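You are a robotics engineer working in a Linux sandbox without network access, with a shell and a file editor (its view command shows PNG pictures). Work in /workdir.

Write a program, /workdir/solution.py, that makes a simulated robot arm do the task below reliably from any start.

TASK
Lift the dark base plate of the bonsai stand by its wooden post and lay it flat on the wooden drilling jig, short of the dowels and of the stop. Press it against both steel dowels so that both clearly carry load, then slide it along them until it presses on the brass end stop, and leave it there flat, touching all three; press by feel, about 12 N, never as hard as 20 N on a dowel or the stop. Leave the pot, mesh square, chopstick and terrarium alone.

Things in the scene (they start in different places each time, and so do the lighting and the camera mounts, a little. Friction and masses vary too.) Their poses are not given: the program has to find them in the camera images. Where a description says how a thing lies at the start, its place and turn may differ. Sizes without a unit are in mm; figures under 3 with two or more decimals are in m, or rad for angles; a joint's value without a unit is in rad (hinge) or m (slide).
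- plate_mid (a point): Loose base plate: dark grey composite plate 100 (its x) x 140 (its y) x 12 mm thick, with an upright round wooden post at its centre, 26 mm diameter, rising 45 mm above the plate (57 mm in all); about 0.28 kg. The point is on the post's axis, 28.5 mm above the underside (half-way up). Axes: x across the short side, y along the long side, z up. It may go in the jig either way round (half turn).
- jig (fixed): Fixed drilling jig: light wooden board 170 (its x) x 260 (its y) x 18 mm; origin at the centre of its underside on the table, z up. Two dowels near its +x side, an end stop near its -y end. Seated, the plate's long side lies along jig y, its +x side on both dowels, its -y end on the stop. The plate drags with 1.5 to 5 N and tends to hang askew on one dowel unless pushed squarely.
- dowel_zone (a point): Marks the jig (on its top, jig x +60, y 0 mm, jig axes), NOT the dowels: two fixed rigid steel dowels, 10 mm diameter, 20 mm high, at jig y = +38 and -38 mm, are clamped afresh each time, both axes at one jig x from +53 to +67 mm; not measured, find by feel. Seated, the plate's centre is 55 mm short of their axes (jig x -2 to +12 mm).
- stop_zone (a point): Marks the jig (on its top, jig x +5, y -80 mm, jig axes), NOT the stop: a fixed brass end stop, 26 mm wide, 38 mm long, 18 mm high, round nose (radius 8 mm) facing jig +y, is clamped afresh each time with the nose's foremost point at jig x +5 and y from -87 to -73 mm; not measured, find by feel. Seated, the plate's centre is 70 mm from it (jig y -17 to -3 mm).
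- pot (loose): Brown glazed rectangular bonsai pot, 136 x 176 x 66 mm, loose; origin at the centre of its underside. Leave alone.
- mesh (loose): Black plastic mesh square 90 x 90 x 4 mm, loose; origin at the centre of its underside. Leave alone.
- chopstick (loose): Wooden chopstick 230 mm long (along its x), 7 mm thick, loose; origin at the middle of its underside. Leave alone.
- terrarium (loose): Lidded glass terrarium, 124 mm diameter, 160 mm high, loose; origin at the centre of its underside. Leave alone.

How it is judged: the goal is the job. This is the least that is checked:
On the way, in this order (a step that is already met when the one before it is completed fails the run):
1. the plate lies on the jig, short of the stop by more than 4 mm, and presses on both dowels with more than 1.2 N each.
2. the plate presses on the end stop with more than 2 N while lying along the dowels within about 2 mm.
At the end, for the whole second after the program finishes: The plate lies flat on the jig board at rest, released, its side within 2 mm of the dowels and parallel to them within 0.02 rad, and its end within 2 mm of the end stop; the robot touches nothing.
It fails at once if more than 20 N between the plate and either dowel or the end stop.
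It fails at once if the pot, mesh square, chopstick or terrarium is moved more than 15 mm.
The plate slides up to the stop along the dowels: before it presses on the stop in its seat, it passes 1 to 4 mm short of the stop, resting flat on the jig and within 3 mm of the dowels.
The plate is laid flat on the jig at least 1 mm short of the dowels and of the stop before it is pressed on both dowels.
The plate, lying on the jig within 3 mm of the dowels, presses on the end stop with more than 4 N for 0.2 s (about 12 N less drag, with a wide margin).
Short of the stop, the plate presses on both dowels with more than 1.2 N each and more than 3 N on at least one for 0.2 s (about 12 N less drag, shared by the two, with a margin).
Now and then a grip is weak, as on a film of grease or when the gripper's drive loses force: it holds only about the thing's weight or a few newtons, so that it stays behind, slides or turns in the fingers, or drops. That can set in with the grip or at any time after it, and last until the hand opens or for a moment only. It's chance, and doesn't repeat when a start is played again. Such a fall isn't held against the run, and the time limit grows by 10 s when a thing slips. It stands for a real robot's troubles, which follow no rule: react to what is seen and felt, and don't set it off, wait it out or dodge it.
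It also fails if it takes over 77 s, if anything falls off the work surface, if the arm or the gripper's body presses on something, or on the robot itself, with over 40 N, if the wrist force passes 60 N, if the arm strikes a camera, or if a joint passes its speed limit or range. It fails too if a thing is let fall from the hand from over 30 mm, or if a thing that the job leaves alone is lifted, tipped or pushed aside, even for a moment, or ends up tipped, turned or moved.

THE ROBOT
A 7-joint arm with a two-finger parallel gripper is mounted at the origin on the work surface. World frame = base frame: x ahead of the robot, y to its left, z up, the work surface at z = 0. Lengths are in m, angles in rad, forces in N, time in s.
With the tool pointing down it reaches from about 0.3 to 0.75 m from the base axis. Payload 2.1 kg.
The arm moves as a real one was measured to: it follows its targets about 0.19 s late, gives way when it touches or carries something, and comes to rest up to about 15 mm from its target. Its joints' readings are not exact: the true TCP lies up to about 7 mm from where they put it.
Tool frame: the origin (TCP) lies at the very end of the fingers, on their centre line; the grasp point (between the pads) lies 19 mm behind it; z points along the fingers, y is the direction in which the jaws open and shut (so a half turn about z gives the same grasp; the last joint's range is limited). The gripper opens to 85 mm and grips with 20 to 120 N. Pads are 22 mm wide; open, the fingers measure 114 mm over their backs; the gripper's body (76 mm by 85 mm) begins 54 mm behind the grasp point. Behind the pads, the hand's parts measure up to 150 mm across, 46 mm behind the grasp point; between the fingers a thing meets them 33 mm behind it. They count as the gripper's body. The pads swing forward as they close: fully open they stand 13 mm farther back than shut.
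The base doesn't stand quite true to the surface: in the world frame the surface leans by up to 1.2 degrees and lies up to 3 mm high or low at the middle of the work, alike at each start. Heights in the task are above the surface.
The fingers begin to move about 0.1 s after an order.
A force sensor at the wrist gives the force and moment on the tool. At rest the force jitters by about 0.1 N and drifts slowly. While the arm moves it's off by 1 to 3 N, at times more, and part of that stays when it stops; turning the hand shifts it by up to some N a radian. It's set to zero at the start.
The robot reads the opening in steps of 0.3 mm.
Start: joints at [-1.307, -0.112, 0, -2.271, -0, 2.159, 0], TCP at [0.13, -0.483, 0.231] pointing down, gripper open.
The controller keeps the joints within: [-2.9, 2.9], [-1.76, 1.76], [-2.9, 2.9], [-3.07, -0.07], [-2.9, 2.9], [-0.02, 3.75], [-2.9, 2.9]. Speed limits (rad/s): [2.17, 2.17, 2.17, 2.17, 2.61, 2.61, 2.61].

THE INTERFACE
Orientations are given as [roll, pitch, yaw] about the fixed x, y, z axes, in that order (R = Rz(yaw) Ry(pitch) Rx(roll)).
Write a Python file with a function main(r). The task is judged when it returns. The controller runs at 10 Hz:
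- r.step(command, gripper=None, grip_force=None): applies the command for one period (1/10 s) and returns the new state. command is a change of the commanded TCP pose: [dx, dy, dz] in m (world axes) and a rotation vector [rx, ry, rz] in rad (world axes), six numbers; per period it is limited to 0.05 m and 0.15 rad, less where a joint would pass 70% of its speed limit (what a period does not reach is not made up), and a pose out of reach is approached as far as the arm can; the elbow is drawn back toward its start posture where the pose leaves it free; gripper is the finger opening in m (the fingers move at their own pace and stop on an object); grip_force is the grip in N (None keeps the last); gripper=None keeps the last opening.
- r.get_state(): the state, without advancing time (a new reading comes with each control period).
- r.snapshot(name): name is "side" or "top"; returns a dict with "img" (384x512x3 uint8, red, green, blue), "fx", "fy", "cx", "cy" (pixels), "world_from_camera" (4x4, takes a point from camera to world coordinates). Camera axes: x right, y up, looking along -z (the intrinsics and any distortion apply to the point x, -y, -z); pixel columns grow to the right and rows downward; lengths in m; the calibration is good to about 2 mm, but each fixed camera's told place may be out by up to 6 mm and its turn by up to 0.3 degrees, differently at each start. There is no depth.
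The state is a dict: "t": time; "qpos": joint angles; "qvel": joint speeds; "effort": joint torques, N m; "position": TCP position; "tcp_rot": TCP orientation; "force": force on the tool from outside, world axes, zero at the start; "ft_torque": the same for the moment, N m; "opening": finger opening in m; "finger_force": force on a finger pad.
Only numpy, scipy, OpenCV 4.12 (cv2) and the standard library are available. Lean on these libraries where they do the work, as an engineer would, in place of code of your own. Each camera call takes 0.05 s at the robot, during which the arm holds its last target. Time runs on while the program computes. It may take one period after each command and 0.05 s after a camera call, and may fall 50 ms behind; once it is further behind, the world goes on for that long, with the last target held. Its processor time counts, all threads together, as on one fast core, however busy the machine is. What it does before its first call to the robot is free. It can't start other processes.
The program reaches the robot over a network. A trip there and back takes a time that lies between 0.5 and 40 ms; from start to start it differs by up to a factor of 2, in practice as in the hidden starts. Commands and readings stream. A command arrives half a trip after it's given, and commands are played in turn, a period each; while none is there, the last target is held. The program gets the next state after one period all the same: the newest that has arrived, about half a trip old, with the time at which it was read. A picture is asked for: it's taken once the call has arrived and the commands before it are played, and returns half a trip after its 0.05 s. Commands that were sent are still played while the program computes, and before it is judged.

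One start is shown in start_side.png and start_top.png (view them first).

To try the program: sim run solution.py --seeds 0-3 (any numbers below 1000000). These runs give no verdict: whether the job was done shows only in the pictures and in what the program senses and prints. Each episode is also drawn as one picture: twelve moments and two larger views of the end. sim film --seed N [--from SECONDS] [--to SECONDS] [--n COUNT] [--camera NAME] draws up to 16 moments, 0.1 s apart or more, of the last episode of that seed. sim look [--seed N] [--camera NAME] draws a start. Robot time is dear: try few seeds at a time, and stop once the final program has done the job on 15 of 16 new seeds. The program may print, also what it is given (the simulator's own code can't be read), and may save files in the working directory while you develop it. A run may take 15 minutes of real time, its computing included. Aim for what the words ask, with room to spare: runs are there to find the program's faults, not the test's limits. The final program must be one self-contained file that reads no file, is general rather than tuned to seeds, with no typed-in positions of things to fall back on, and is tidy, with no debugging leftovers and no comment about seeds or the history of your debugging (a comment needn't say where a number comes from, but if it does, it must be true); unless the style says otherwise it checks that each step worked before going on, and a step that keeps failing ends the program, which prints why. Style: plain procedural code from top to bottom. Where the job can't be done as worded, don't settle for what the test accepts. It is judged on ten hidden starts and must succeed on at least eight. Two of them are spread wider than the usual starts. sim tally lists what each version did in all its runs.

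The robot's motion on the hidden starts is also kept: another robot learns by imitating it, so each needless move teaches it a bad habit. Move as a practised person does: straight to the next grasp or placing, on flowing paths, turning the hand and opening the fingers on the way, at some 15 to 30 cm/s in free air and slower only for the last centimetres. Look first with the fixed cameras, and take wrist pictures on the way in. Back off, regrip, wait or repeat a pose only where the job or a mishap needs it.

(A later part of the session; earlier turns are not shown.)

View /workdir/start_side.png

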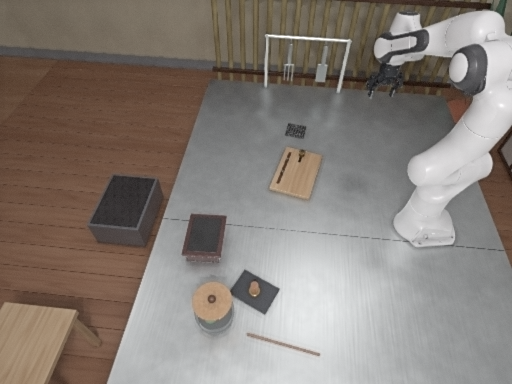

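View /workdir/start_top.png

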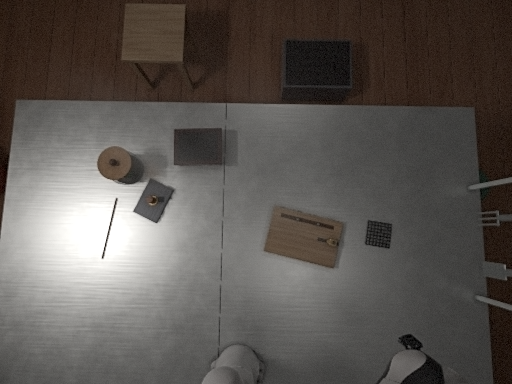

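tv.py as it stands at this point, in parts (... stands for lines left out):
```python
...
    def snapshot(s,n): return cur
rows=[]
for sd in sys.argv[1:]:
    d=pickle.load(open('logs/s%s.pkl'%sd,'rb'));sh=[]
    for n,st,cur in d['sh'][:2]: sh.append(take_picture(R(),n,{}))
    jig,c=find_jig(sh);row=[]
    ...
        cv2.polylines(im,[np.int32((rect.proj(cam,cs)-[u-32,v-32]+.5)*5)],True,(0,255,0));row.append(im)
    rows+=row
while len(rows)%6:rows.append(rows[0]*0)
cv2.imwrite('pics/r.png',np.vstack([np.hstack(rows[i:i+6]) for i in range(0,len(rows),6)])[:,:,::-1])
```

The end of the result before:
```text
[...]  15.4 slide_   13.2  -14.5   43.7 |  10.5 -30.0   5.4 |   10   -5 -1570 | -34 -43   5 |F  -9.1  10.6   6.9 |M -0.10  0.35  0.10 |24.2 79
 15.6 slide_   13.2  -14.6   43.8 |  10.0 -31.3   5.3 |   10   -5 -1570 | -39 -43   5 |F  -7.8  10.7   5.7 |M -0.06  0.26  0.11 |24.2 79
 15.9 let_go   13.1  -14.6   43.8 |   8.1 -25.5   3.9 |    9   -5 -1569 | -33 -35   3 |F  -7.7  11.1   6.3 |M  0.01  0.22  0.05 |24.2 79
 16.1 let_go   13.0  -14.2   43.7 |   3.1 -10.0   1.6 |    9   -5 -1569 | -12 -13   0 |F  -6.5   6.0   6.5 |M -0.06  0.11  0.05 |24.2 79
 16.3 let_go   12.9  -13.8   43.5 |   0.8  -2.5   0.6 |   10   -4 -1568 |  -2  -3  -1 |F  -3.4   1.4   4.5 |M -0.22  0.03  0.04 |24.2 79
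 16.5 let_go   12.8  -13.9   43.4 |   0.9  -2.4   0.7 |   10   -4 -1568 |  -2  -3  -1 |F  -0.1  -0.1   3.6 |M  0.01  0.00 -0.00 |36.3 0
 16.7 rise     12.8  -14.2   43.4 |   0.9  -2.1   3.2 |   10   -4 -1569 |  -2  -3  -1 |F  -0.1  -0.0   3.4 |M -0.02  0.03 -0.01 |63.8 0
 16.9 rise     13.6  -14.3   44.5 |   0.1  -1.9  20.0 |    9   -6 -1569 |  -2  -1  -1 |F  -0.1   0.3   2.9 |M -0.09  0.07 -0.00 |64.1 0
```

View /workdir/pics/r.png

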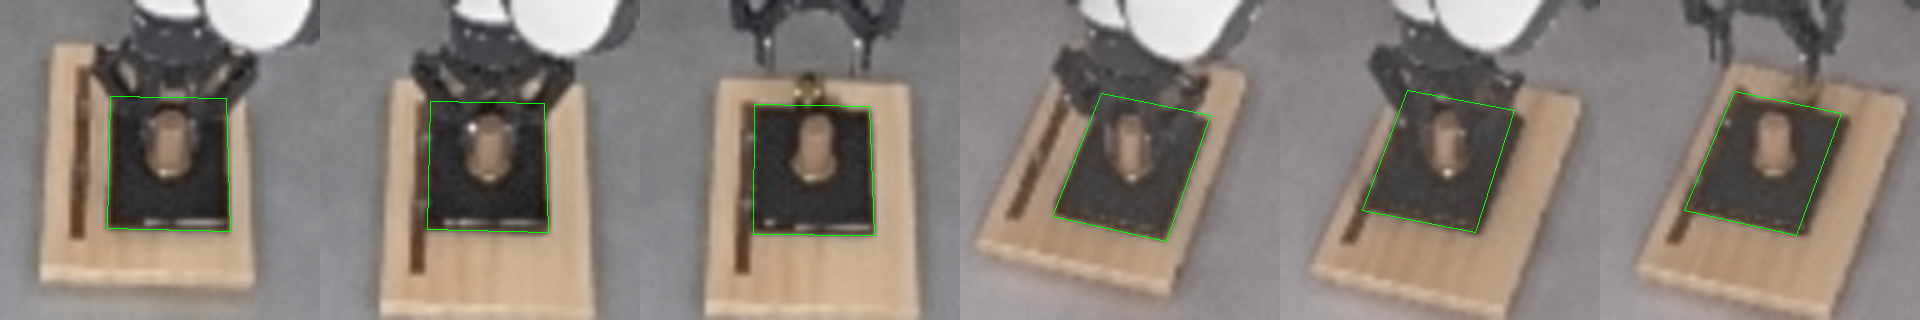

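```bash
cd /workdir; python3 - <<'E'
import re
s=open('solution.py').read()
def rep(a,b):
    global s
    assert s.count(a)==1,a
    s=s.replace(a,b)
def between(a,b,new):
    global s
    i=s.index(a);j=s.index(b,i) if b else len(s)
    s=s[:i]+new+s[j:]
rep("JAR_RADIUS, LID_HEIGHT = 0.062, 0.145\n","")
rep("HAND_HALF = np.array([0.043, 0.075])  # the hand's outline along the tool's x and y\n","TRACKING = np.array([0.22, 0.22, 0.22, 0.1, 0.1, 0.12])  # share of the miss made up each period\n")
rep("SENSOR_HEIGHT = 0.25  # wrist sensor above the held plate's underside\n","""FORCE_GAIN = 0.0005  # m a period for each newton missing
TILT_PER_GIVE = 1.6  # rad the hand tilts for each metre it gives way sideways
""")
between("def find_terrarium","def resting_pose","")
between("def disc_contrast","def best_rectangle","")
rep('''def fit_outline(shot, key, sign, size, pose, reach):''','''def fit_outline(shot, key, sign, size, pose, reach, usable=None):''')
rep('''    The map `key` times `sign` rises outward across the outline.
''','''    The map `key` times `sign` rises outward across the outline; `usable` picks the points to use.
''')
rep('''    # A face turned''','''    if usable:
        keep = usable(pose[:3] + attitude(pose).apply(points))
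        points, normals = points[keep], normals[keep]
    # A face turned''')
rep("(strength > 0.3 * np.percentile(strength, 70))","(strength > max(0.1, 0.3 * np.median(strength)))")
rep("if np.linalg.matrix_rank(np.r_[effect, np.zeros((1, 3))]) < 3:","if len(gaps) < 15:")
rep("abs(on_jig) < BOARD[:2] / 2,","abs(on_jig) < BOARD[:2] / 2 - 0.003,")
rep("([DOWEL_X + 0.009, DOWEL_Y], [DOWEL_X + 0.009, -DOWEL_Y], [STOP_X, STOP_Y - 0.02])","([DOWEL_X + 0.012, DOWEL_Y], [DOWEL_X + 0.012, -DOWEL_Y], [STOP_X, STOP_Y - 0.025])")
between("def fit_plate","# ---------------------------------------------------------------- moving",'''def fit_plate(shots, plate, jig):
    """The lying plate's pose from a rough one, or None if too little of its outline shows there."""
    def off_strip(points):
        x, y, _ = ((points - jig[:3]) @ spin(jig[5])).T
        return (abs(x - DOWEL_X) > 0.02) | (abs(y) > 0.1)

    sight = np.mean([shot["pose"][:3, 3] for shot in shots], axis=0) - plate[:3]
    for reach in (0.016, 0.012, 0.008):
        rest = resting_pose(plate, jig)
        rest[:2] += sight[:2] / sight[2] * (rest[2] - plate[2])  # keep its place in the picture
        poses, shares = zip(*(fit_outline(shot, "light", 1, PLATE, rest, reach, off_strip) for shot in shots))
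        plate = np.average(poses, axis=0, weights=np.array(shares) ** 4 + 1e-9)
    return plate if max(shares) > 0.35 else None


def find_plate(shots, jig):
    """Search for a dark rectangle with wood at its centre."""
    distance = np.linalg.norm(kernel_grid(0.045), axis=2)
    post = contrast(plan_views(shots, 0.025)[1], distance < 0.018, (distance > 0.03) & (distance < 0.045))
    rough = best_rectangle(-plan_views(shots, PLATE[2])[0], PLATE, np.clip(post, 0, 0.1))
    return fit_plate(shots, rough, jig)


''')
rep('arm["miss"] * 0.25','arm["miss"] * TRACKING')
rep('''    arm["goals"] = [arm["pose"]] * 2
''','''    arm["goals"], arm["miss"] = [arm["pose"]] * 2, np.zeros(6)
''')
rep('''    leave[3:], arrive[3:] = start[3:], end[3:]
''','')
between("def choose_grasp","def grip_fault",'''def choose_grasp(hand, plate, jig):
    """The hand's pose on the post, jaws across the plate's short side, and the turn that squares the plate."""
    grasp = moved(plate, [0, 0, GRIP_HEIGHT])
    turn = wrap(jig[5] - plate[5], np.pi)
    yaws = wrap(plate[5] + np.pi / 2, np.pi) + np.pi * np.arange(-2, 3)
    wrist = np.maximum(abs(wrist_angle(plate, yaws)), abs(wrist_angle(jig, yaws + turn)))
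    grasp[5] = yaws[np.argmin(abs(yaws - hand[5]) + 100 * np.maximum(wrist - 2.6, 0))]
    return grasp, turn


''')
between("def wrist_angle","def choose_grasp",'''def wrist_angle(spot, yaw):
    """Roughly the last joint's angle with the hand over a spot."""
    return np.arctan2(spot[1], spot[0]) - yaw


''')
between("def let_go","def rise",'''def let_go(r, arm):
    """Take any load off the soft arm so that it does not spring, then open the fingers."""
    if arm["touching"]:
        loaded, relaxed = arm["command"], arm["pose"]
        for share in (0.25, 0.55, 0.8, 0.95):
            send(r, arm, loaded + share * (relaxed - loaded))
    for _ in range(10):
        send(r, arm, arm["command"], OPEN)
        if arm["state"]["opening"] > 0.045:
            break
    arm["touching"] = False
    restart_tracking(arm)


''')
rep('''            return "the hand met''','''            arm["touching"] = True
            return "the hand met''')
rep('''    arm["grip_opening"], arm["miss"] = arm["state"]["opening"], np.zeros(6)
''','''    arm["grip_opening"] = arm["state"]["opening"]
''')
between("def lay_on_jig",None,'''def lay_on_jig(r, arm, plate, jig, turn):
    """Carry the plate over and lower it, short of dowels and stop, until the board is felt."""
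    start = arm["goals"][-1]
    held = start[2] - plate[2]
    laid = np.r_[moved(jig, np.r_[LAY_AT, BOARD[2] + held])[:3], level_tilt(arm, start[5] + turn), start[5] + turn]
    corners = crossing(at_height(start, CARRY_HEIGHT + held), at_height(laid, CARRY_HEIGHT + held), 0.1)
    corners = [start, at_height(start, start[2] + 0.02)] + corners
    goals = path(corners + [at_height(laid, laid[2] + 0.025), at_height(laid, laid[2] + 0.005)], CREEP)
    creep = [at_height(laid, laid[2] + z) for z in np.arange(0.003, -0.02, -CREEP * PERIOD)]
    for goal in list(goals) + creep:
        lowering = np.linalg.norm(goal[:2] - laid[:2]) < 0.02 and goal[2] < arm["goals"][0][2]
        track(r, arm, goal)
        if arm["state"]["opening"] < 0.02:
            return "the plate slipped out of the fingers"
        zero = np.median(arm["wrenches"][-9:-2], axis=0)
        above = arm["pose"][2] - laid[2]
        if lowering and arm["wrenches"][-1][2] - zero[2] > (2.0 if above < 0.012 else 3.5):
            arm["zero"], arm["touching"] = zero, True
            return "the plate has sunk in the fingers" if above > 0.008 else grip_fault(arm)
    return "the board was not felt under the plate"


def level_tilt(arm, yaw):
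    """The hand's tilt at which the plate is level. The pads square the post, except about the jaws' axis."""
    return spin(yaw)[:2, 1] * arm["grip_tilt"]


def felt(arm, jig):
    """The force on the plate in jig axes, and the moment on it about the hand's axis."""
    force, moment = (arm["wrenches"][-1] - arm["zero"]).reshape(2, 3)
    return force @ spin(jig[5]), moment @ attitude(arm["pose"]).as_matrix()[:, 2]


def press(r, arm, jig, on_dowels, on_stop, speeds, turn):
    """One period of force control toward dowels, stop and board, with the plate kept level."""
    limits = np.r_[speeds, CREEP] * PERIOD
    shift = np.clip(FORCE_GAIN * (felt(arm, jig)[0] - [-on_dowels, on_stop, BEAR]), -limits, limits)
    command = arm["command"] + np.r_[spin(jig[5]) @ shift, 0, 0, np.clip(turn, -0.015, 0.015)]
    # The soft wrist tilts with the load; lean against that, and against what tilt remains.
    give = (command - arm["pose"] - 2 * PERIOD * arm["velocity"])[:2]
    level = level_tilt(arm, command[5])
    lean = level + TILT_PER_GIVE * np.array([give[1], -give[0]]) + 1.5 * (level - arm["pose"][3:5])
    command[3:5] += 0.3 * (lean - command[3:5])
    send(r, arm, command)


def held_place(arm, jig):
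    return place_of(arm["pose"] + arm["hold"], jig)


def imbalance(arm, jig):
    """Moment on the plate about the point midway between the dowels; zero when they share the load."""
    force, moment = felt(arm, jig)
    return moment - held_place(arm, jig)[1] * force[0] - PLATE[0] / 4 * force[1]


def slip_fault(arm):
    if arm["pose"][2] + arm["hold"][2] < BOARD[2] - 0.004:
        return "the fingers slid down the post"
    return grip_fault(arm)


def press_on_dowels(r, arm, jig):
    """Push the plate across to the dowels, turning it until both carry the load."""
    good = 0
    for _ in range(80):
        load = -felt(arm, jig)[0][0]
        x, _, yaw = held_place(arm, jig)
        uneven = imbalance(arm, jig)
        touching = load > 5.5 and x > SEAT_X[0] - 0.012
        still = np.linalg.norm(arm["velocity"][:2]) < 0.004
        good = good + 1 if touching and still and load > PRESS - 1.5 and abs(uneven) < 0.15 else 0
        if good >= 4:
            return None
        if x > SEAT_X[1] + 0.010:
            return "no dowels were felt where they should be"
        press(r, arm, jig, PRESS, 0, [0.03 if still else CREEP, 0], 0.018 * uneven if touching else -0.2 * yaw)
        if slip_fault(arm):
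            return slip_fault(arm)
    return "the plate would not bear evenly on both dowels"


def slide_to_stop(r, arm, jig):
    """Slide the plate along the dowels until it presses on the stop."""
    good, drags = 0, []
    for _ in range(80):
        force = felt(arm, jig)[0]
        y = held_place(arm, jig)[1]
        speed = -(arm["velocity"][:3] @ spin(jig[5]))[1]
        sliding = speed > 0.005
        if sliding:
            drags.append(force[1])
        push = np.clip(np.median(drags) + 7, PRESS, PRESS + 2.5) if drags else PRESS
        good = good + 1 if abs(speed) < 0.003 and force[1] > push - 1.5 and -force[0] > GUIDE - 3 else 0
        if good >= 4:
            return None if y < SEAT_Y[1] + 0.008 else "the plate jammed short of the stop"
        if y < SEAT_Y[0] - 0.010:
            return "no stop was felt where it should be"
        turn = 0.012 * imbalance(arm, jig) if sliding else 0
        press(r, arm, jig, GUIDE, push, [0.01, 0.015 if sliding else 0.025], turn)
        if slip_fault(arm):
            return slip_fault(arm)
    return "the plate would not press on the stop"


def lies_ready(plate, jig, progress):
    """Whether the plate lies flat on the board at a place from which pressing and sliding can go on."""
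    x, y, yaw = place_of(plate, jig)
    most_x = SEAT_X[1] + 0.005 if "laid" in progress else SEAT_X[0] - 0.004
    least_y = SEAT_Y[0] - 0.008 if "pressed" in progress else SEAT_Y[1] + 0.007
    return (abs(plate[2] - BOARD[2]) < 0.001 and abs(yaw) < 0.2
            and -0.04 < x < most_x and least_y < y < DOWEL_Y - 0.012)


def lies_seated(plate, jig):
    x, y, yaw = place_of(plate, jig)
    return abs(x - np.mean(SEAT_X)) < 0.013 and abs(y - np.mean(SEAT_Y)) < 0.015 and abs(yaw) < 0.06


def seat_plate(r, arm, plate, jig, corrections, progress):
    """One attempt, from the plate lying at `plate` to its lying seated with the hand clear."""
    grasp, turn = choose_grasp(arm["pose"], plate, jig)
    ready = lies_ready(plate, jig, progress)
    fault = grip_post(r, arm, grasp)
    if not fault and not ready:
        progress.clear()
        fault = lay_on_jig(r, arm, plate, jig, turn)
    if fault:
        return fault

    arm["touching"] = True
    expected = np.r_[arm["pose"][:2], BOARD[2], 0, 0, plate[5] + arm["pose"][5] - grasp[5]]
    plate = fit_plate([take_picture(r, "side", corrections)], expected, jig)
    if plate is None or not lies_ready(plate, jig, progress):
        return "the plate is not seen lying short of the dowels and the stop"
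    arm["hold"] = plate - arm["pose"]
    progress.add("laid")

    fault = press_on_dowels(r, arm, jig)
    if fault:
        return fault
    progress.add("pressed")
    fault = slide_to_stop(r, arm, jig)
    if fault:
        return fault

    expected = arm["pose"] + arm["hold"]
    let_go(r, arm)
    rise(r, arm, BOARD[2] + 0.12)
    plate = fit_plate([take_picture(r, "side", corrections)], expected, jig)
    if plate is None or not lies_seated(plate, jig):
        return "the released plate is not seen in its seat"
    return None


def find_again(r, arm, jig, corrections, home):
    """Look for the plate after a mishap; if the arm hides it, draw back and use both cameras."""
    plate = find_plate([take_picture(r, "side", corrections)], jig)
    if plate is None:
        start = arm["goals"][-1]
        aside = np.r_[home[:5], start[5] + wrist_angle(home, start[5]) - wrist_angle(start, start[5])]
        for goal in path([start] + crossing(at_height(start, TRAVEL_HEIGHT), aside, 0.1), braking=0.5):
            track(r, arm, goal)
        plate = find_plate([take_picture(r, name, corrections) for name in ("top", "side")], jig)
    return plate


def main(r):
    shots = [take_picture(r, name, {}) for name in ("top", "side")]
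    jig, corrections = find_jig(shots)
    if jig is None:
        print("Stopped: the jig was not found in the pictures.")
        return
    plate = find_plate(shots, jig)

    state = r.get_state()
    home = read_pose(state, 0.0)
    arm = dict(state=state, pose=home, command=home, wrenches=[], touching=False)
    restart_tracking(arm)
    progress = set()
    for attempt in range(1, ATTEMPTS + 1):
        if plate is None:
            print("Stopped: the plate was not found in the pictures.")
            return
        fault = seat_plate(r, arm, plate, jig, corrections, progress)
        if fault is None:
            print("Done: the plate lies against both dowels and the stop.")
            return
        print(f"Attempt {attempt} failed at {arm['state']['t']:.1f} s: {fault}.")
        let_go(r, arm)
        if attempt == ATTEMPTS or arm["state"]["t"] > LAST_START:
            break
        plate = find_again(r, arm, jig, corrections, home)
    rise(r, arm, TRAVEL_HEIGHT)
    print(f"Stopped: out of attempts or time; last, {fault}.")
''')
rep('''    arm["grip_opening"] = arm["state"]["opening"]
''','''    arm["grip_opening"] = arm["state"]["opening"]
    arm["grip_tilt"] = (arm["pose"] - grasp)[3:5] @ spin(grasp[5])[:2, 1]
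''')
open('solution.py','w').write(s)
E
cat > tv.py <<'E'
import pickle,sys,cv2,numpy as np
import solution
from solution import *
import rect
np.set_printoptions(precision=1,suppress=True,linewidth=200)
class R:
    def snapshot(s,n): return cur
_f=fit_outline
def spy(*a):
    global share
    p,share=_f(*a);return p,share
solution.fit_outline=spy
rows=[]
for sd in sys.argv[1:]:
    d=pickle.load(open('logs/s%s.pkl'%sd,'rb'));sh=[]
    for n,st,cur in d['sh'][:2]: sh.append(take_picture(R(),n,{}))
    jig,c=find_jig(sh);row=[]
    for n,st,cur in d['sh'][2:]:
        s=take_picture(R(),n,c);p0=np.r_[st['position'][:2],.018,0,0,jig[5]]
        pl=fit_plate([s],p0,jig);s1=share;p=find_plate([s],jig)
        f=lambda p:None if p is None else np.r_[place_of(p,jig),p[2:5]]*1e3
        print(sd,n,'%.1f'%st['t'],'local',f(pl),'%.2f'%s1,'global',f(p),'%.2f'%share,'tcp',place_of(p0,jig)[:2]*1e3)
        if p is None:p=p0
        cam=dict(cur,world_from_camera=s['pose'])
        u,v=np.int32(rect.proj(cam,p[:3]));im=cv2.resize(cur['img'][v-32:v+32,u-32:u+32],None,fx=4,fy=4,interpolation=cv2.INTER_CUBIC)
        cs=np.array([moved(p,np.array(a)*PLATE)[:3] for a in([.5,.5,1],[.5,-.5,1],[-.5,-.5,1],[-.5,.5,1])])
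        cv2.polylines(im,[np.int32((rect.proj(cam,cs)-[u-32,v-32]+.5)*4)],True,(0,255,0));cv2.putText(im,'%s %.1f'%(sd,st['t']),(3,15),0,.5,(255,255,0));row.append(im)
    rows+=row
while len(rows)%6:rows.append(rows[0]*0)
cv2.imwrite('pics/r.png',np.vstack([np.hstack(rows[i:i+6]) for i in range(0,len(rows),6)])[:,:,::-1])
E
python3 tv.py 3 4; bash go.sh 0-2; python3 show.py logs/s0.pkl 3
```

```text
3 side 8.9 local [-17.9  16.3   6.4  18.    0.    0. ] 0.66 global [-17.9  16.3   6.7  18.    0.    0. ] 0.66 tcp [-14.7  13.4]
3 side 15.6 local [  0.7 -20.5  15.3  18.    0.    0. ] 0.56 global [  0.8 -20.4  12.1  18.    0.    0. ] 0.57 tcp [  1.8 -23. ]
3 side 17.3 local [  0.2 -15.9  23.3  18.    0.    0. ] 0.86 global [  0.2 -15.8  21.9  18.    0.    0. ] 0.86 tcp [  5. -24.]
4 side 9.3 local [-19.4  15.    9.6  18.    0.    0. ] 0.62 global [-19.6  15.3   9.2  18.    0.    0. ] 0.62 tcp [-12.8  13.1]
4 side 15.8 local [  7.1 -12.6   7.   18.    0.    0. ] 0.76 global [  7.2 -12.7   5.7  18.    0.    0. ] 0.75 tcp [ 13.1 -14.7]
4 side 17.5 local [  6.8 -10.4   2.5  18.    0.    0. ] 0.72 global [  6.8 -10.5   3.   18.    0.    0. ] 0.73 tcp [ 15.3 -13.5]
seed 0: ran (20.46 s, 0.21 s of it while the program computed)
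  peaks : {'wrist_N': 15.1, 'joint_speed': 0.43}
  printed:
    Done: the plate lies against both dowels and the stop.
seed 1: ran (17.47 s, 0.22 s of it while the program computed)
  peaks : {'wrist_N': 14.36, 'joint_speed': 0.36}
  printed:
    Done: the plate lies against both dowels and the stop.
seed 2: ran (18.07 s, 0.2 s of it while the program computed)
  peaks : {'wrist_N': 15.77, 'joint_speed': 0.38}
  printed:
    Done: the plate lies against both dowels and the stop.
seed 0 drawn, picture: /workdir/pics/film_33_0.png
seed 1 drawn, picture: /workdir/pics/film_33_1.png
seed 2 drawn, picture: /workdir/pics/film_33_2.png
3 run
  3.0 grip_p -136.8  231.7  213.0 |  28.6  55.4 -10.5 |    5  -16  139 |   3  13  95 |F  -2.4  -3.1   1.5 |M  0.61 -0.51  0.03 |64.1 0
  3.1 grip_p -126.8  257.6  211.5 |  27.7  55.9 -10.6 |    5  -16  191 |   2  14  95 |F  -2.6  -2.0  -0.2 |M  0.31 -0.57  0.03 |64.1 0
  3.2 grip_p -116.5  284.0  209.9 |  26.3  56.0 -10.4 |    8  -18  243 |  -1  18  95 |F  -2.4  -3.5   0.3 |M  0.68 -0.50  0.04 |64.1 0
  3.3 grip_p -106.1  311.0  208.2 |  24.3  55.6 -10.0 |   12  -23  296 |  -6  24  94 |F  -1.3  -3.3  -0.4 |M  0.63 -0.25  0.04 |64.1 0
  3.4 grip_p  -96.2  338.4  206.4 |  22.4  54.6  -9.4 |   17  -27  349 | -12  30  93 |F  -3.0  -3.0   0.5 |M  0.52 -0.68  0.03 |64.1 0
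  3.5 grip_p  -88.3  365.6  204.8 |  22.3  53.5  -8.7 |   20  -24  402 | -17  30  92 |F  -1.9  -2.7  -0.9 |M  0.45 -0.41  0.03 |64.1 0
  3.6 grip_p  -81.4  392.6  203.9 |  23.2  52.4  -8.7 |   21  -19  454 | -20  27  91 |F  -3.1  -3.4  -1.4 |M  0.62 -0.73  0.04 |64.1 0
  3.7 grip_p  -74.3  418.7  203.6 |  24.1  51.0 -12.6 |   21  -14  501 | -21  25  94 |F  -3.6  -3.5   0.2 |M  0.63 -0.83  0.03 |64.1 0
  3.8 grip_p  -66.9  444.1  202.7 |  23.6  46.5 -22.9 |   20  -11  543 | -22  23  95 |F  -1.7  -3.0   0.8 |M  0.52 -0.38  0.04 |64.1 0
  3.9 grip_p  -59.4  468.1  198.5 |  21.0  36.4 -36.8 |   20   -8  584 | -23  22  83 |F  -3.0  -2.6   0.7 |M  0.47 -0.72  0.04 |64.1 0
  4.0 grip_p  -52.4  488.4  187.5 |  16.3  22.2 -46.6 |   20   -6  619 | -26  20  62 |F  -3.1  -1.9   1.6 |M  0.35 -0.77  0.03 |64.1 0
  4.1 grip_p  -47.6  501.6  168.7 |  12.3  10.3 -47.8 |   16    2  645 | -24  13  42 |F  -1.9  -3.3   0.6 |M  0.74 -0.53  0.03 |64.1 0
  4.2 grip_p  -46.0  506.6  145.2 |  11.1   5.8 -42.6 |    3   18  660 | -12  -3  31 |F  -2.1  -3.7   0.5 |M  0.77 -0.54  0.02 |64.1 0
  4.3 grip_p  -44.2  508.2  122.1 |   9.7   4.8 -35.3 |   -4   28  667 |  -6 -14  27 |F  -2.9  -3.3  -0.2 |M  0.65 -0.79  0.01 |64.1 0
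  4.4 grip_p  -42.3  508.6  101.9 |   8.0   5.0 -28.4 |   -7   30  672 |  -2 -19  24 |F  -3.0  -3.7  -0.6 |M  0.72 -0.81  0.01 |64.1 0
  4.5 grip_p  -40.9  508.6   85.4 |   6.2   5.4 -23.1 |   -9   29  676 |   0 -21  22 |F  -2.3  -2.9  -0.7 |M  0.50 -0.63  0.02 |64.1 0
  4.6 grip_p  -39.7  509.1   72.6 |   4.5   5.4 -19.7 |  -10   25  680 |   3 -20  20 |F  -2.0  -3.9  -0.3 |M  0.76 -0.54  0.02 |64.1 0
  4.7 grip_p  -38.9  510.0   62.5 |   2.8   5.0 -17.7 |  -12   19  683 |   5 -17  18 |F  -2.3  -3.5  -0.0 |M  0.69 -0.61  0.04 |64.1 0
  4.8 grip_p  -38.2  510.9   54.2 |   1.1   4.2 -16.3 |  -14   13  687 |   8 -13  15 |F  -2.5  -3.5  -0.5 |M  0.68 -0.64  0.04 |64.1 0
  4.9 grip_p  -37.6  511.8   47.0 |  -0.7   3.3 -14.9 |  -16    7  690 |  11  -8  13 |F  -2.5  -3.4   0.3 |M  0.67 -0.62  0.04 |64.1 0
  5.0 grip_p  -37.2  512.4   40.6 |  -2.5   2.5 -13.1 |  -18    2  692 |  15  -4  10 |F  -2.4  -3.5  -0.1 |M  0.70 -0.61  0.04 |64.1 0
  5.1 grip_p  -37.3  512.9   35.0 |  -3.8   1.6 -10.6 |  -17   -1  693 |  16  -1   9 |F  -3.2  -3.8  -0.3 |M  0.77 -0.81  0.05 |64.1 0
  5.2 grip_p  -38.1  513.0   30.3 |  -4.4   1.0  -6.6 |  -16   -2  694 |  17   0   8 |F  -2.1  -3.8  -0.1 |M  0.75 -0.51  0.05 |64.1 0
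  5.3 grip_p  -39.1  512.8   27.1 |  -4.6   0.7  -4.1 |  -15   -2  694 |  17   0   7 |F  -2.6  -3.6  -0.4 |M  0.70 -0.63  0.04 |64.1 0
  5.4 grip_p  -39.9  512.9   25.2 |  -4.8   0.2  -2.6 |  -13   -2  694 |  17   0   7 |F  -2.6  -3.6  -0.1 |M  0.70 -0.65  0.05 |64.1 0
  5.5 grip_p  -40.4  513.1   23.7 |  -5.0  -0.5  -1.2 |  -11   -1  693 |  16  -0   7 |F  -2.5  -3.8   0.3 |M  0.75 -0.62  0.04 |64.1 0
  5.6 grip_p  -40.9  513.2   22.4 |  -5.3  -1.1   0.4 |   -9   -1  693 |  15  -1   7 |F  -2.7  -3.4   0.1 |M  0.66 -0.67  0.05 |64.1 0
  5.7 grip_p  -41.2  513.2   21.3 |  -5.6  -1.6   2.1 |   -7   -0  692 |  14  -1   7 |F  -2.3  -3.8   0.3 |M  0.73 -0.56  0.05 |64.1 0
  5.8 grip_p  -41.4  513.2   20.5 |  -5.9  -2.2   3.6 |   -5    0  692 |  13  -1   7 |F  -2.4  -3.6  -0.0 |M  0.70 -0.60  0.04 |64.1 0
  5.9 grip_p  -41.7  513.0   20.4 |  -6.1  -2.5   4.8 |   -4    1  692 |  13  -2   7 |F  -2.3  -3.4   0.2 |M  0.64 -0.58  0.03 |64.1 0
  6.0 grip_p  -42.0  512.6   21.0 |  -6.2  -2.6   5.2 |   -4    1  691 |  12  -2   7 |F  -2.5  -3.4   0.1 |M  0.63 -0.62  0.03 |64.1 0
  6.1 grip_p  -42.3  512.2   22.1 |  -6.3  -2.6   5.0 |   -3    1  691 |  12  -2   7 |F  -2.6  -3.4  -0.1 |M  0.64 -0.65  0.04 |52.0 0
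  6.2 grip_p  -42.7  511.8   23.4 |  -5.9  -2.1   3.7 |   -3    0  691 |  12  -2   7 |F  -0.1  -0.4   2.5 |M  0.10 -0.04 -0.00 |37.0 0
  6.3 grip_p  -42.4  511.0   24.8 |  -6.2  -1.4   2.2 |   -3   -1  691 |  12  -0   7 |F  -0.1   0.3   1.7 |M  0.17  0.01 -0.02 |24.2 79
  6.4 grip_p  -43.3  510.6   24.7 |  -5.3  -1.0   2.3 |   -4    1  691 |  13  -2   8 |F  -1.6  -0.2   5.6 |M -0.05 -0.31  0.00 |24.2 79
  6.5 lay_on  -43.3  510.7   24.7 |  -5.3  -1.0   5.6 |   -4   -1  691 |  13  -1   7 |F   0.0  -0.1   2.1 |M -0.03 -0.10  0.00 |24.2 79
  6.6 lay_on  -43.3  510.7   24.8 |  -5.3  -1.0  13.3 |   -4   -1  691 |  13  -1   7 |F  -0.1  -0.1   0.8 |M  0.02 -0.09  0.01 |24.2 78
  6.7 lay_on  -43.4  510.9   25.7 |  -5.2  -1.3  25.0 |   -3   -0  691 |  12  -1   7 |F   0.0  -0.2  -0.2 |M  0.02  0.04  0.00 |24.2 78
  6.8 lay_on  -42.1  512.1   30.3 |  -6.5  -2.5  38.1 |    2   -4  691 |   7   3   7 |F   0.2  -0.4  -0.8 |M  0.03  0.10  0.01 |24.2 78
  6.9 lay_on  -39.6  514.1   40.8 |  -9.2  -5.1  50.9 |    9  -12  691 |  -1  12   8 |F  -0.6   0.1  -0.3 |M -0.01 -0.18  0.00 |24.2 78
  7.0 lay_on  -38.6  514.4   57.5 | -10.4 -18.2  58.4 |   10  -15  691 |  -3  15  29 |F   0.1  -0.2  -0.9 |M  0.05  0.05 -0.00 |24.2 78
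  7.1 lay_on  -37.6  511.9   80.3 | -11.2 -41.9  46.2 |    9  -16  700 |  -3  18  65 |F  -0.7   1.2   0.9 |M -0.18 -0.11 -0.01 |24.2 78
  7.2 lay_on  -35.3  502.4  103.9 | -13.3 -59.9  24.9 |    7  -22  727 |  -3  25  85 |F  -0.2   2.2   1.6 |M -0.29  0.01 -0.02 |24.2 79
  7.3 lay_on  -32.7  482.2  119.9 | -16.2 -67.7  10.3 |    6  -25  765 |  -3  31  93 |F   0.6   2.1   2.2 |M -0.30  0.18 -0.01 |24.2 79
  7.4 lay_on  -32.0  451.8  126.0 | -17.5 -66.6   4.0 |   -3  -16  806 |   6  25  99 |F  -0.8   0.7   1.8 |M -0.09 -0.23 -0.00 |24.2 78
  7.5 lay_on  -32.8  417.5  126.1 | -17.0 -60.7   2.5 |  -15   -0  849 |  18  11 104 |F   0.1  -0.1   0.6 |M -0.01  0.01  0.01 |24.2 78
  7.6 lay_on  -33.3  384.6  123.7 | -16.4 -54.7   3.5 |  -20   10  895 |  25   2 107 |F  -0.2  -1.1  -0.4 |M  0.21 -0.14  0.01 |24.2 78
  7.7 lay_on  -34.2  354.3  120.8 | -15.0 -50.1   5.6 |  -21   15  942 |  28  -5 109 |F  -0.6  -0.8  -0.3 |M  0.13 -0.24  0.01 |24.2 78
  7.8 lay_on  -35.5  326.5  118.4 | -12.7 -47.2   7.7 |  -20   18  990 |  29  -9 109 |F   0.3  -0.4  -0.3 |M  0.04  0.00  0.01 |24.2 78
  7.9 lay_on  -36.6  300.4  117.3 | -10.0 -46.0   9.1 |  -19   20 1040 |  30 -13 109 |F  -0.5   0.1   1.4 |M -0.06 -0.21  0.02 |24.2 79
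  8.0 lay_on  -37.1  275.3  117.3 |  -7.3 -45.9   9.7 |  -17   20 1089 |  29 -15 109 |F   0.2  -1.0  -0.7 |M  0.23 -0.04  0.01 |24.2 79
  8.1 lay_on  -36.8  250.2  118.1 |  -5.1 -46.3   9.4 |  -15   19 1138 |  29 -17 108 |F  -0.4  -1.2   0.8 |M  0.29 -0.18  0.01 |24.2 79
  8.2 lay_on  -35.7  224.8  119.2 |  -3.4 -46.8   8.7 |  -13   18 1187 |  28 -18 108 |F   0.0  -0.9   1.1 |M  0.20 -0.10  0.01 |24.2 79
  8.3 lay_on  -34.1  198.8  120.2 |  -2.1 -46.5   7.8 |  -12   17 1236 |  27 -19 106 |F   1.2  -2.7   1.0 |M  0.64  0.18  0.01 |24.2 79
  8.4 lay_on  -32.3  172.5  121.0 |  -1.3 -44.5   6.9 |  -10   16 1284 |  26 -19 103 |F   0.8  -2.0   1.0 |M  0.43  0.06  0.01 |24.2 79
  8.5 lay_on  -30.4  146.5  121.4 |  -0.6 -41.3   6.2 |   -8   15 1330 |  25 -20  98 |F   0.4  -1.0  -0.1 |M  0.14 -0.03  0.01 |24.2 79
  8.6 lay_on  -28.7  121.8  121.5 |  -0.0 -37.8   5.7 |   -6   14 1374 |  23 -21  93 |F   1.5  -3.3  -0.3 |M  0.70  0.25  0.00 |24.2 79
  8.7 lay_on  -27.2   99.0  121.4 |   0.6 -34.5   5.4 |   -5   13 1415 |  22 -22  87 |F   1.9  -1.8   0.9 |M  0.32  0.35  0.01 |24.2 79
  8.8 lay_on  -26.2   78.2  121.6 |   1.6 -31.5   3.2 |   -4   12 1453 |  21 -22  80 |F   1.2  -1.9  -1.0 |M  0.34  0.16  0.01 |24.2 79
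  8.9 lay_on  -25.8   59.3  121.8 |   3.0 -28.1  -2.4 |   -2   10 1489 |  19 -21  73 |F   0.7  -2.7   0.8 |M  0.52  0.06  0.02 |24.2 79
  9.0 lay_on  -25.6   42.4  121.6 |   4.5 -21.6 -13.0 |   -1    7 1521 |  18 -19  59 |F   1.3  -2.7   1.6 |M  0.50  0.22  0.02 |24.2 79
  9.1 lay_on  -24.8   28.5  118.7 |   5.2  -9.9 -23.6 |    1    3 1547 |  16 -15  36 |F   1.5  -2.9   1.9 |M  0.51  0.28  0.02 |24.2 79
  9.2 lay_on  -23.8   19.2  110.6 |   5.6  -1.4 -28.1 |    1   -1 1563 |  15 -12  21 |F   1.2  -3.4   0.6 |M  0.59  0.20  0.03 |24.2 79
  9.3 lay_on  -22.9   15.4   98.2 |   6.0   1.4 -26.9 |    1   -1 1570 |  15 -11  14 |F   1.8  -2.5   0.6 |M  0.43  0.32  0.02 |24.2 79
  9.4 lay_on  -22.3   15.1   84.0 |   6.4   1.2 -22.5 |   -0    0 1575 |  16 -12  10 |F   1.6  -2.0   1.1 |M  0.36  0.28  0.02 |24.2 79
  9.5 lay_on  -22.1   15.5   70.6 |   7.1   0.3 -16.5 |   -1    2 1578 |  17 -14   6 |F   1.5  -1.9  -0.3 |M  0.38  0.26  0.02 |24.2 79
  9.6 lay_on  -22.2   15.9   59.5 |   8.2  -0.7 -10.2 |   -2    4 1579 |  17 -16   4 |F   2.4  -1.8   0.3 |M  0.35  0.48  0.02 |24.2 79
  9.7 lay_on  -22.5   16.0   51.4 |   9.4  -1.4  -4.5 |   -2    5 1580 |  18 -18   3 |F   1.3  -2.1  -0.6 |M  0.43  0.19  0.02 |24.2 79
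  9.8 lay_on  -22.5   15.7   46.4 |  10.4  -1.7  -0.7 |   -2    6 1579 |  18 -19   3 |F   1.7  -1.9  -0.2 |M  0.39  0.31  0.01 |24.2 79
  9.9 lay_on  -21.7   15.0   44.2 |  10.6  -1.6   0.4 |   -2    6 1578 |  18 -20   3 |F   1.5  -2.0   0.0 |M  0.39  0.26  0.02 |24.2 79
 10.0 lay_on  -20.5   14.2   43.6 |  10.2  -1.3  -0.2 |   -2    5 1577 |  17 -20   3 |F   1.2  -1.9  -0.2 |M  0.36  0.19  0.02 |24.2 79
 10.1 lay_on  -19.2   13.6   43.4 |   9.4  -0.9  -1.6 |   -2    4 1576 |  17 -19   4 |F   1.5  -1.8   0.3 |M  0.35  0.24  0.02 |24.2 79
 10.2 lay_on  -18.2   13.2   42.9 |   8.7  -0.6  -2.9 |   -1    2 1575 |  16 -18   4 |F   1.1  -1.9   0.7 |M  0.38  0.17  0.02 |24.2 79
 10.3 lay_on  -17.6   13.0   41.6 |   8.2  -0.5  -3.9 |   -1    2 1575 |  16 -17   4 |F   1.6  -2.1   0.6 |M  0.42  0.27  0.01 |24.2 79
 10.4 lay_on  -16.9   13.0   40.3 |   7.4  -0.5  -5.0 |   -1   -0 1575 |  15 -15   4 |F   0.6  -1.9   4.1 |M  0.13  0.17 -0.04 |24.2 79
 10.6 press_  -15.8   12.9   40.2 |   8.3  -0.4  -6.2 |   -0   -4 1574 |   9 -11  -1 |F  -1.0   0.2   4.1 |M -0.24 -0.11 -0.06 |24.2 79
 10.7 press_  -15.3   12.8   40.2 |   9.7  -0.3  -7.4 |   -1   -5 1574 |   4  -8  -6 |F  -1.0   0.1   4.2 |M -0.21 -0.08 -0.05 |24.2 79
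 10.8 press_  -13.8   12.7   40.0 |  10.3  -0.1  -8.4 |   -1   -6 1574 |   2  -6 -11 |F  -1.6  -0.4   4.6 |M -0.11 -0.22 -0.06 |24.2 79
 10.9 press_  -11.6   12.4   39.9 |  10.1   0.1  -9.2 |   -1   -8 1574 |   0  -2 -16 |F  -1.2   0.0   5.3 |M -0.24 -0.08 -0.06 |24.2 79
 11.0 press_   -9.0   12.2   39.7 |   9.5   0.3  -9.6 |   -2  -10 1571 |  -0   3 -18 |F  -1.6   0.1   5.7 |M -0.33 -0.03 -0.09 |24.2 79
 11.1 press_   -6.3   12.0   39.6 |   8.8   0.5  -9.9 |   -2  -13 1566 |  -0   9 -17 |F  -1.6  -0.3   6.8 |M -0.32  0.26 -0.09 |24.2 79
 11.2 press_   -3.6   11.7   39.6 |   8.1   0.8  -9.7 |   -2  -15 1560 |   0  16 -14 |F  -2.4  -0.1   7.3 |M -0.48  0.29 -0.12 |24.2 79
 11.3 press_   -1.1   11.5   39.6 |   7.5   1.1  -9.3 |   -3  -17 1556 |   1  22 -12 |F  -2.2  -0.7   7.4 |M -0.39  0.35 -0.11 |24.2 79
 11.4 press_    1.0   11.3   39.7 |   7.5   1.2  -9.0 |   -3  -15 1552 |   1  24 -10 |F  -2.0  -0.4   7.0 |M -0.39  0.28 -0.10 |24.2 79
 11.5 press_    3.4   11.3   39.8 |   7.0   1.2  -8.8 |   -2  -13 1550 |   1  23  -8 |F  -1.9  -0.2   5.9 |M -0.41  0.09 -0.10 |24.2 79
 11.6 press_    6.2   11.4   39.8 |   6.3   1.1  -9.2 |   -2  -12 1549 |   1  23  -7 |F  -1.9  -0.1   6.7 |M -0.43  0.04 -0.10 |24.2 79
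 11.7 press_    8.8   11.6   39.8 |   5.6   1.0  -9.1 |   -2  -12 1548 |   0  24  -6 |F  -1.8  -0.6   7.0 |M -0.32  0.04 -0.10 |24.2 79
 11.8 press_   11.1   11.7   39.9 |   5.3   0.8  -8.9 |   -2  -12 1547 |  -0  24  -5 |F  -1.6  -0.4   6.4 |M -0.37  0.05 -0.10 |24.2 79
 11.9 press_   12.0   11.8   39.9 |   6.4   0.7  -8.9 |   -1   -8 1547 |  -1  21  -4 |F  -3.8  -0.8   7.6 |M -0.44 -0.00 -0.06 |24.2 80
 12.0 press_   12.1   11.8   40.1 |   8.3   0.7  -8.6 |   -2   -4 1548 |  -1  13  -4 |F  -4.7  -0.8   7.7 |M -0.50 -0.07 -0.07 |24.2 80
 12.1 press_   12.2   11.7   40.2 |  11.2   0.8  -8.1 |   -2   -1 1548 |  -1   4  -4 |F  -5.5  -0.5   7.8 |M -0.50 -0.03 -0.05 |24.2 80
 12.2 press_   12.4   11.7   40.3 |  14.1   0.9  -7.5 |   -2    0 1548 |  -1  -4  -4 |F  -6.8  -0.5   7.9 |M -0.44 -0.03 -0.02 |24.2 80
 12.3 press_   12.5   11.6   40.4 |  16.6   0.9  -6.9 |   -2    0 1549 |  -0 -11  -3 |F  -8.1  -0.6   8.2 |M -0.43 -0.04  0.01 |24.2 80
 12.4 press_   12.5   11.6   40.4 |  18.5   0.9  -6.0 |   -3    0 1549 |   0 -17  -1 |F  -8.8  -0.6   8.2 |M -0.44  0.02  0.02 |24.2 80
 12.5 press_   12.6   11.5   40.4 |  20.0   1.0  -5.2 |   -3    0 1550 |   1 -21   2 |F  -9.1  -0.7   7.8 |M -0.44  0.05  0.03 |24.2 80
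 12.6 press_   12.7   11.5   40.5 |  21.4   1.0  -4.6 |   -4    0 1551 |   2 -25   4 |F  -9.6  -0.9   7.4 |M -0.41  0.03  0.04 |24.2 80
 12.7 press_   12.7   11.5   40.5 |  22.5   1.1  -4.2 |   -4    0 1552 |   3 -28   7 |F -10.0  -1.2   7.4 |M -0.37  0.09  0.04 |24.2 80
 12.8 press_   12.8   11.4   40.5 |  23.5   1.1  -3.8 |   -4    0 1553 |   4 -31  11 |F -10.2  -1.0   7.3 |M -0.42  0.12  0.05 |24.2 79
 12.9 press_   12.8   11.4   40.5 |  24.4   1.1  -3.4 |   -4    0 1554 |   4 -33  14 |F -10.6  -1.2   7.2 |M -0.37  0.11  0.05 |24.2 79
 13.0 press_   12.9   11.3   40.5 |  25.0   1.2  -3.0 |   -4   -0 1554 |   5 -35  18 |F -10.6  -1.3   7.3 |M -0.36  0.17  0.06 |24.2 79
 13.1 press_   12.9   11.3   40.5 |  25.7   1.2  -2.7 |   -4   -0 1556 |   5 -37  22 |F -10.9  -1.2   7.0 |M -0.41  0.16  0.06 |24.2 79
 13.2 press_   13.0   11.1   40.5 |  26.2   1.4  -2.4 |   -5   -0 1558 |   5 -38  24 |F -10.9  -1.3   6.9 |M -0.41  0.19  0.06 |24.2 79
 13.3 press_   13.1   11.0   40.5 |  26.6   1.6  -2.3 |   -4   -0 1562 |   6 -39  25 |F -11.2  -1.5   6.7 |M -0.37  0.17  0.06 |24.2 79
 13.4 press_   13.2   10.7   40.5 |  26.9   1.8  -2.2 |   -4   -0 1567 |   6 -40  25 |F -11.1  -1.6   6.8 |M -0.39  0.23  0.07 |24.2 79
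 13.5 press_   13.3   10.5   40.5 |  27.3   2.0  -2.0 |   -4   -1 1571 |   6 -41  26 |F -11.8  -1.6   6.7 |M -0.40  0.10  0.07 |24.2 79
 13.6 press_   13.4   10.3   40.5 |  27.3   2.2  -1.9 |   -4   -1 1576 |   6 -41  26 |F -11.9  -1.5   7.1 |M -0.40  0.17  0.03 |24.2 79
 13.7 press_   13.4   10.3   40.5 |  27.3   2.3  -1.6 |   -4   -1 1579 |   6 -41  28 |F -12.2  -1.4   7.7 |M -0.46  0.20 -0.07 |24.2 80
 13.8 press_   13.4   10.2   40.5 |  27.2   2.3  -1.0 |   -3   -1 1581 |   5 -41  28 |F -12.5  -1.6   7.6 |M -0.41  0.17 -0.14 |24.2 80
 13.9 press_   13.4   10.2   40.5 |  27.0   2.3  -0.5 |   -3   -1 1582 |   5 -41  29 |F -12.5  -1.3   7.6 |M -0.47  0.21 -0.18 |24.2 80
 14.0 press_   13.4   10.2   40.5 |  26.7   2.3   0.1 |   -3   -1 1583 |   4 -41  29 |F -12.7  -1.5   8.1 |M -0.44  0.20 -0.21 |24.2 80
 14.1 press_   13.4   10.2   40.5 |  26.3   2.3   0.9 |   -3   -1 1584 |   4 -41  29 |F -12.8  -1.4   7.8 |M -0.45  0.19 -0.23 |24.2 80
 14.2 slide_   13.4   10.2   40.5 |  25.3  -0.2   1.6 |   -3   -1 1584 |   3 -40  29 |F -12.7  -1.3   7.9 |M -0.43  0.19 -0.23 |24.2 80
 14.3 slide_   13.4   10.1   40.5 |  24.3  -2.6   2.3 |   -3   -1 1584 |   1 -39  28 |F -12.8  -0.1   8.0 |M -0.49  0.19 -0.24 |24.2 80
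 14.4 slide_   13.4   10.1   40.5 |  23.4  -5.0   3.0 |   -3   -1 1584 |  -2 -38  28 |F -13.0   0.8   8.4 |M -0.44  0.16 -0.25 |24.2 80
 14.5 slide_   13.4   10.0   40.5 |  22.4  -7.5   4.0 |   -3   -1 1585 |  -5 -37  27 |F -13.0   1.7   8.6 |M -0.45  0.19 -0.26 |24.2 80
 14.6 slide_   13.4    9.9   40.6 |  21.4  -9.9   5.0 |   -3   -1 1585 |  -8 -35  27 |F -12.5   2.5   8.0 |M -0.44  0.18 -0.26 |24.2 80
 14.7 slide_   13.3    9.8   40.7 |  20.4 -12.2   5.6 |   -3   -1 1585 | -11 -34  27 |F -11.9   3.1   7.4 |M -0.32  0.18 -0.25 |24.2 80
 14.8 slide_   13.3    9.5   40.8 |  19.4 -14.5   5.9 |   -4   -1 1586 | -14 -33  26 |F -11.4   3.5   6.9 |M -0.23  0.18 -0.26 |24.2 79
 14.9 slide_   13.3    8.7   40.8 |  18.5 -16.2   6.1 |   -5   -1 1586 | -16 -31  26 |F  -9.9   3.0   5.7 |M -0.15  0.16 -0.26 |24.2 79
 15.0 slide_   13.2    6.8   40.9 |  17.6 -15.8   5.6 |   -6   -1 1586 | -16 -30  24 |F  -7.6   2.4   3.3 |M -0.08  0.18 -0.24 |24.2 79
 15.1 slide_   13.1    3.9   41.1 |  17.9 -14.4   3.9 |   -8   -1 1586 | -13 -29  22 |F  -5.5   1.4   0.7 |M  0.00  0.12 -0.18 |24.2 79
 15.2 slide_   13.1    0.7   41.0 |  18.8 -12.7   2.0 |   -9   -1 1585 | -10 -28  21 |F  -5.0   1.4   1.2 |M -0.02  0.24 -0.15 |24.2 79
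 15.3 slide_   13.2   -1.8   40.7 |  19.8 -11.7   0.3 |   -9   -1 1584 |  -6 -29  20 |F  -7.0   2.0   3.1 |M -0.11  0.14 -0.14 |24.2 79
 15.4 slide_   13.2   -3.3   40.6 |  20.3 -11.6  -1.3 |   -9   -1 1584 |  -4 -29  18 |F  -7.5   2.0   4.3 |M -0.05  0.19 -0.14 |24.2 79
 15.5 slide_   13.2   -4.6   40.4 |  20.5 -11.9  -2.3 |   -9   -1 1584 |  -3 -29  16 |F  -8.4   2.6   5.3 |M -0.14  0.11 -0.13 |24.2 79
 15.6 slide_   13.2   -5.7   40.4 |  20.3 -12.3  -2.8 |   -9   -1 1583 |  -3 -29  14 |F  -8.5   2.6   5.9 |M -0.14  0.15 -0.11 |24.2 79
 15.7 slide_   13.2   -6.9   40.3 |  20.1 -12.6  -3.0 |   -9   -1 1582 |  -3 -29  13 |F  -8.3   2.8   5.8 |M -0.19  0.16 -0.08 |24.2 79
 15.8 slide_   13.2   -8.3   40.3 |  20.0 -12.7  -3.3 |   -9   -1 1582 |  -3 -29  11 |F  -8.1   3.2   5.9 |M -0.28  0.19 -0.05 |24.2 79
 15.9 slide_   13.2   -9.6   40.2 |  19.9 -12.8  -3.6 |   -9   -1 1581 |  -3 -29  10 |F  -8.3   3.0   6.1 |M -0.24  0.14 -0.02 |24.2 79
 16.0 slide_   13.2  -11.1   40.2 |  19.8 -12.9  -3.7 |   -9   -2 1580 |  -3 -29  10 |F  -8.6   3.0   6.5 |M -0.23  0.06  0.01 |24.2 79
 16.1 slide_   13.2  -12.1   40.2 |  19.5 -13.4  -3.7 |   -9   -2 1580 |  -3 -28   9 |F  -9.1   4.6   7.1 |M -0.24  0.14 -0.02 |24.2 79
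 16.2 slide_   13.2  -12.1   40.2 |  18.9 -14.9  -3.4 |   -9   -2 1580 |  -4 -27   6 |F  -9.0   4.9   7.2 |M -0.25  0.14 -0.02 |24.2 79
 16.3 slide_   13.2  -12.2   40.2 |  18.4 -17.3  -3.1 |   -9   -2 1580 |  -7 -27   6 |F  -9.2   5.5   7.2 |M -0.21  0.10 -0.01 |24.2 79
 16.4 slide_   13.2  -12.2   40.2 |  17.8 -19.8  -2.7 |   -9   -2 1579 | -10 -26   6 |F  -9.1   6.4   7.5 |M -0.19  0.10  0.00 |24.2 79
 16.5 slide_   13.2  -12.3   40.2 |  17.3 -22.2  -2.2 |   -9   -2 1579 | -13 -25   6 |F  -9.0   7.1   7.5 |M -0.17  0.12  0.01 |24.2 80
 16.6 slide_   13.1  -12.3   40.2 |  16.8 -24.6  -1.7 |   -9   -2 1579 | -16 -24   6 |F  -9.1   7.9   7.8 |M -0.16  0.10  0.01 |24.2 80
 16.7 slide_   13.2  -12.4   40.2 |  16.2 -26.6  -1.1 |   -9   -2 1579 | -20 -24   6 |F  -9.4   8.9   8.0 |M -0.21  0.08  0.02 |24.2 80
 16.8 slide_   13.2  -12.4   40.2 |  15.5 -28.1  -0.3 |   -9   -2 1579 | -23 -23   7 |F  -9.4   9.2   8.1 |M -0.13  0.11  0.01 |24.2 80
 16.9 slide_   13.2  -12.5   40.2 |  14.8 -29.4   0.4 |   -9   -2 1579 | -25 -22   7 |F  -9.4   9.7   8.4 |M -0.14  0.14  0.02 |24.2 80
 17.0 slide_   13.2  -12.5   40.2 |  14.1 -30.6   1.4 |   -9   -2 1579 | -28 -20   7 |F  -9.6   9.9   8.7 |M -0.13  0.12  0.01 |24.2 80
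 17.1 slide_   13.2  -12.5   40.2 |  13.3 -31.6   2.5 |   -9   -2 1579 | -30 -19   7 |F  -9.3  10.3   8.5 |M -0.13  0.11  0.02 |24.2 80
 17.2 slide_   13.1  -12.6   40.3 |  12.6 -32.4   3.4 |   -9   -2 1579 | -32 -19   7 |F  -9.0  10.5   8.0 |M -0.10  0.11  0.02 |24.2 80
 17.3 slide_   13.1  -12.6   40.3 |  12.1 -33.1   4.1 |   -9   -1 1579 | -34 -18   7 |F  -8.7  10.5   7.4 |M -0.01  0.10 -0.01 |24.2 80
 17.4 slide_   13.1  -12.7   40.4 |  11.8 -33.7   4.5 |   -9   -1 1579 | -35 -17   6 |F  -8.2  10.9   7.0 |M  0.00  0.13 -0.03 |24.2 79
 17.5 slide_   13.1  -12.7   40.4 |  11.7 -34.2   4.7 |   -9   -1 1580 | -36 -17   6 |F  -8.2  11.2   6.6 |M  0.04  0.08 -0.05 |24.2 79
 17.6 let_go   13.1  -12.7   40.5 |   8.8 -25.7   3.5 |  -10   -1 1580 | -27 -13   4 |F  -7.8  11.4   6.3 |M  0.01  0.07 -0.07 |24.2 79
 17.7 let_go   13.1  -12.6   40.4 |   5.3 -15.5   2.1 |  -10   -1 1580 | -16  -8   2 |F  -7.0   9.0   5.8 |M  0.02  0.03 -0.07 |24.2 79
 17.8 let_go   13.0  -12.4   40.4 |   2.4  -7.2   1.0 |   -9   -0 1581 |  -7  -4   0 |F  -6.1   5.5   4.8 |M -0.02 -0.01 -0.07 |24.2 79
 17.9 let_go   12.9  -12.1   40.3 |   0.8  -2.3   0.3 |   -9   -0 1581 |  -2  -2  -1 |F  -4.6   2.8   4.4 |M -0.15 -0.06 -0.08 |24.2 79
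 18.0 let_go   12.9  -12.0   40.3 |   0.8  -2.5   0.4 |   -9   -0 1581 |  -2  -2  -1 |F  -3.4   1.1   3.9 |M -0.18 -0.04 -0.09 |24.2 79
 18.1 let_go   12.9  -12.0   40.3 |   0.8  -2.5   0.4 |   -9   -0 1581 |  -2  -2  -1 |F  -0.2  -0.0   2.7 |M  0.05 -0.03  0.01 |36.3 0
 18.2 let_go   12.9  -12.0   40.3 |   0.8  -2.5   0.4 |   -9   -0 1581 |  -2  -2  -1 |F  -0.1  -0.1   2.7 |M  0.05  0.00 -0.00 |51.3 0
 18.3 rise     12.9  -12.0   40.3 |   0.8  -2.5   3.1 |   -9   -0 1581 |  -2  -2  -1 |F   0.1  -0.0   2.7 |M  0.02  0.03  0.00 |63.8 0
 18.4 rise     13.0  -12.0   40.3 |   0.7  -2.4  10.1 |   -9   -0 1581 |  -2  -2  -1 |F  -0.0  -0.2   2.6 |M  0.06  0.02  0.00 |64.1 0
 18.5 rise     14.0  -12.1   41.4 |  -0.3  -2.3  20.4 |   -9   -3 1581 |  -2   1  -1 |F  -0.2  -0.1   2.1 |M  0.05  0.02 -0.00 |64.1 0
 18.6 rise     16.5  -12.4   45.9 |  -3.0  -2.0  32.2 |  -10  -10 1581 |  -1   8  -1 |F  -0.6  -0.0   2.2 |M  0.02 -0.12  0.00 |64.1 0
 18.7 rise     18.4  -12.6   55.3 |  -5.7  -1.7  43.4 |  -11  -14 1581 |  -1  14  -1 |F  -0.2  -0.1   1.3 |M  0.03 -0.00 -0.01 |64.1 0
 18.8 rise     19.3  -12.6   70.5 |  -7.9  -1.6  46.3 |  -10  -14 1581 |  -1  15  -1 |F   0.3   0.0   2.4 |M  0.01  0.12 -0.00 |64.1 0
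 18.9 rise     19.8  -12.5   90.4 |  -9.7  -1.5  40.4 |   -9  -13 1580 |  -1  15  -0 |F   0.4   0.2   2.5 |M -0.04  0.14 -0.00 |64.1 0
 19.0 rise     19.3  -12.3  110.9 | -10.8  -1.6  29.4 |   -9  -14 1580 |  -2  18   0 |F   0.4  -0.8   2.8 |M  0.22  0.13 -0.00 |64.1 0
 19.1 rise     17.9  -12.0  127.8 | -10.8  -1.8  16.8 |   -8  -16 1580 |  -2  21   0 |F  -0.3  -0.7   2.9 |M  0.20 -0.01 -0.00 |64.1 0
```

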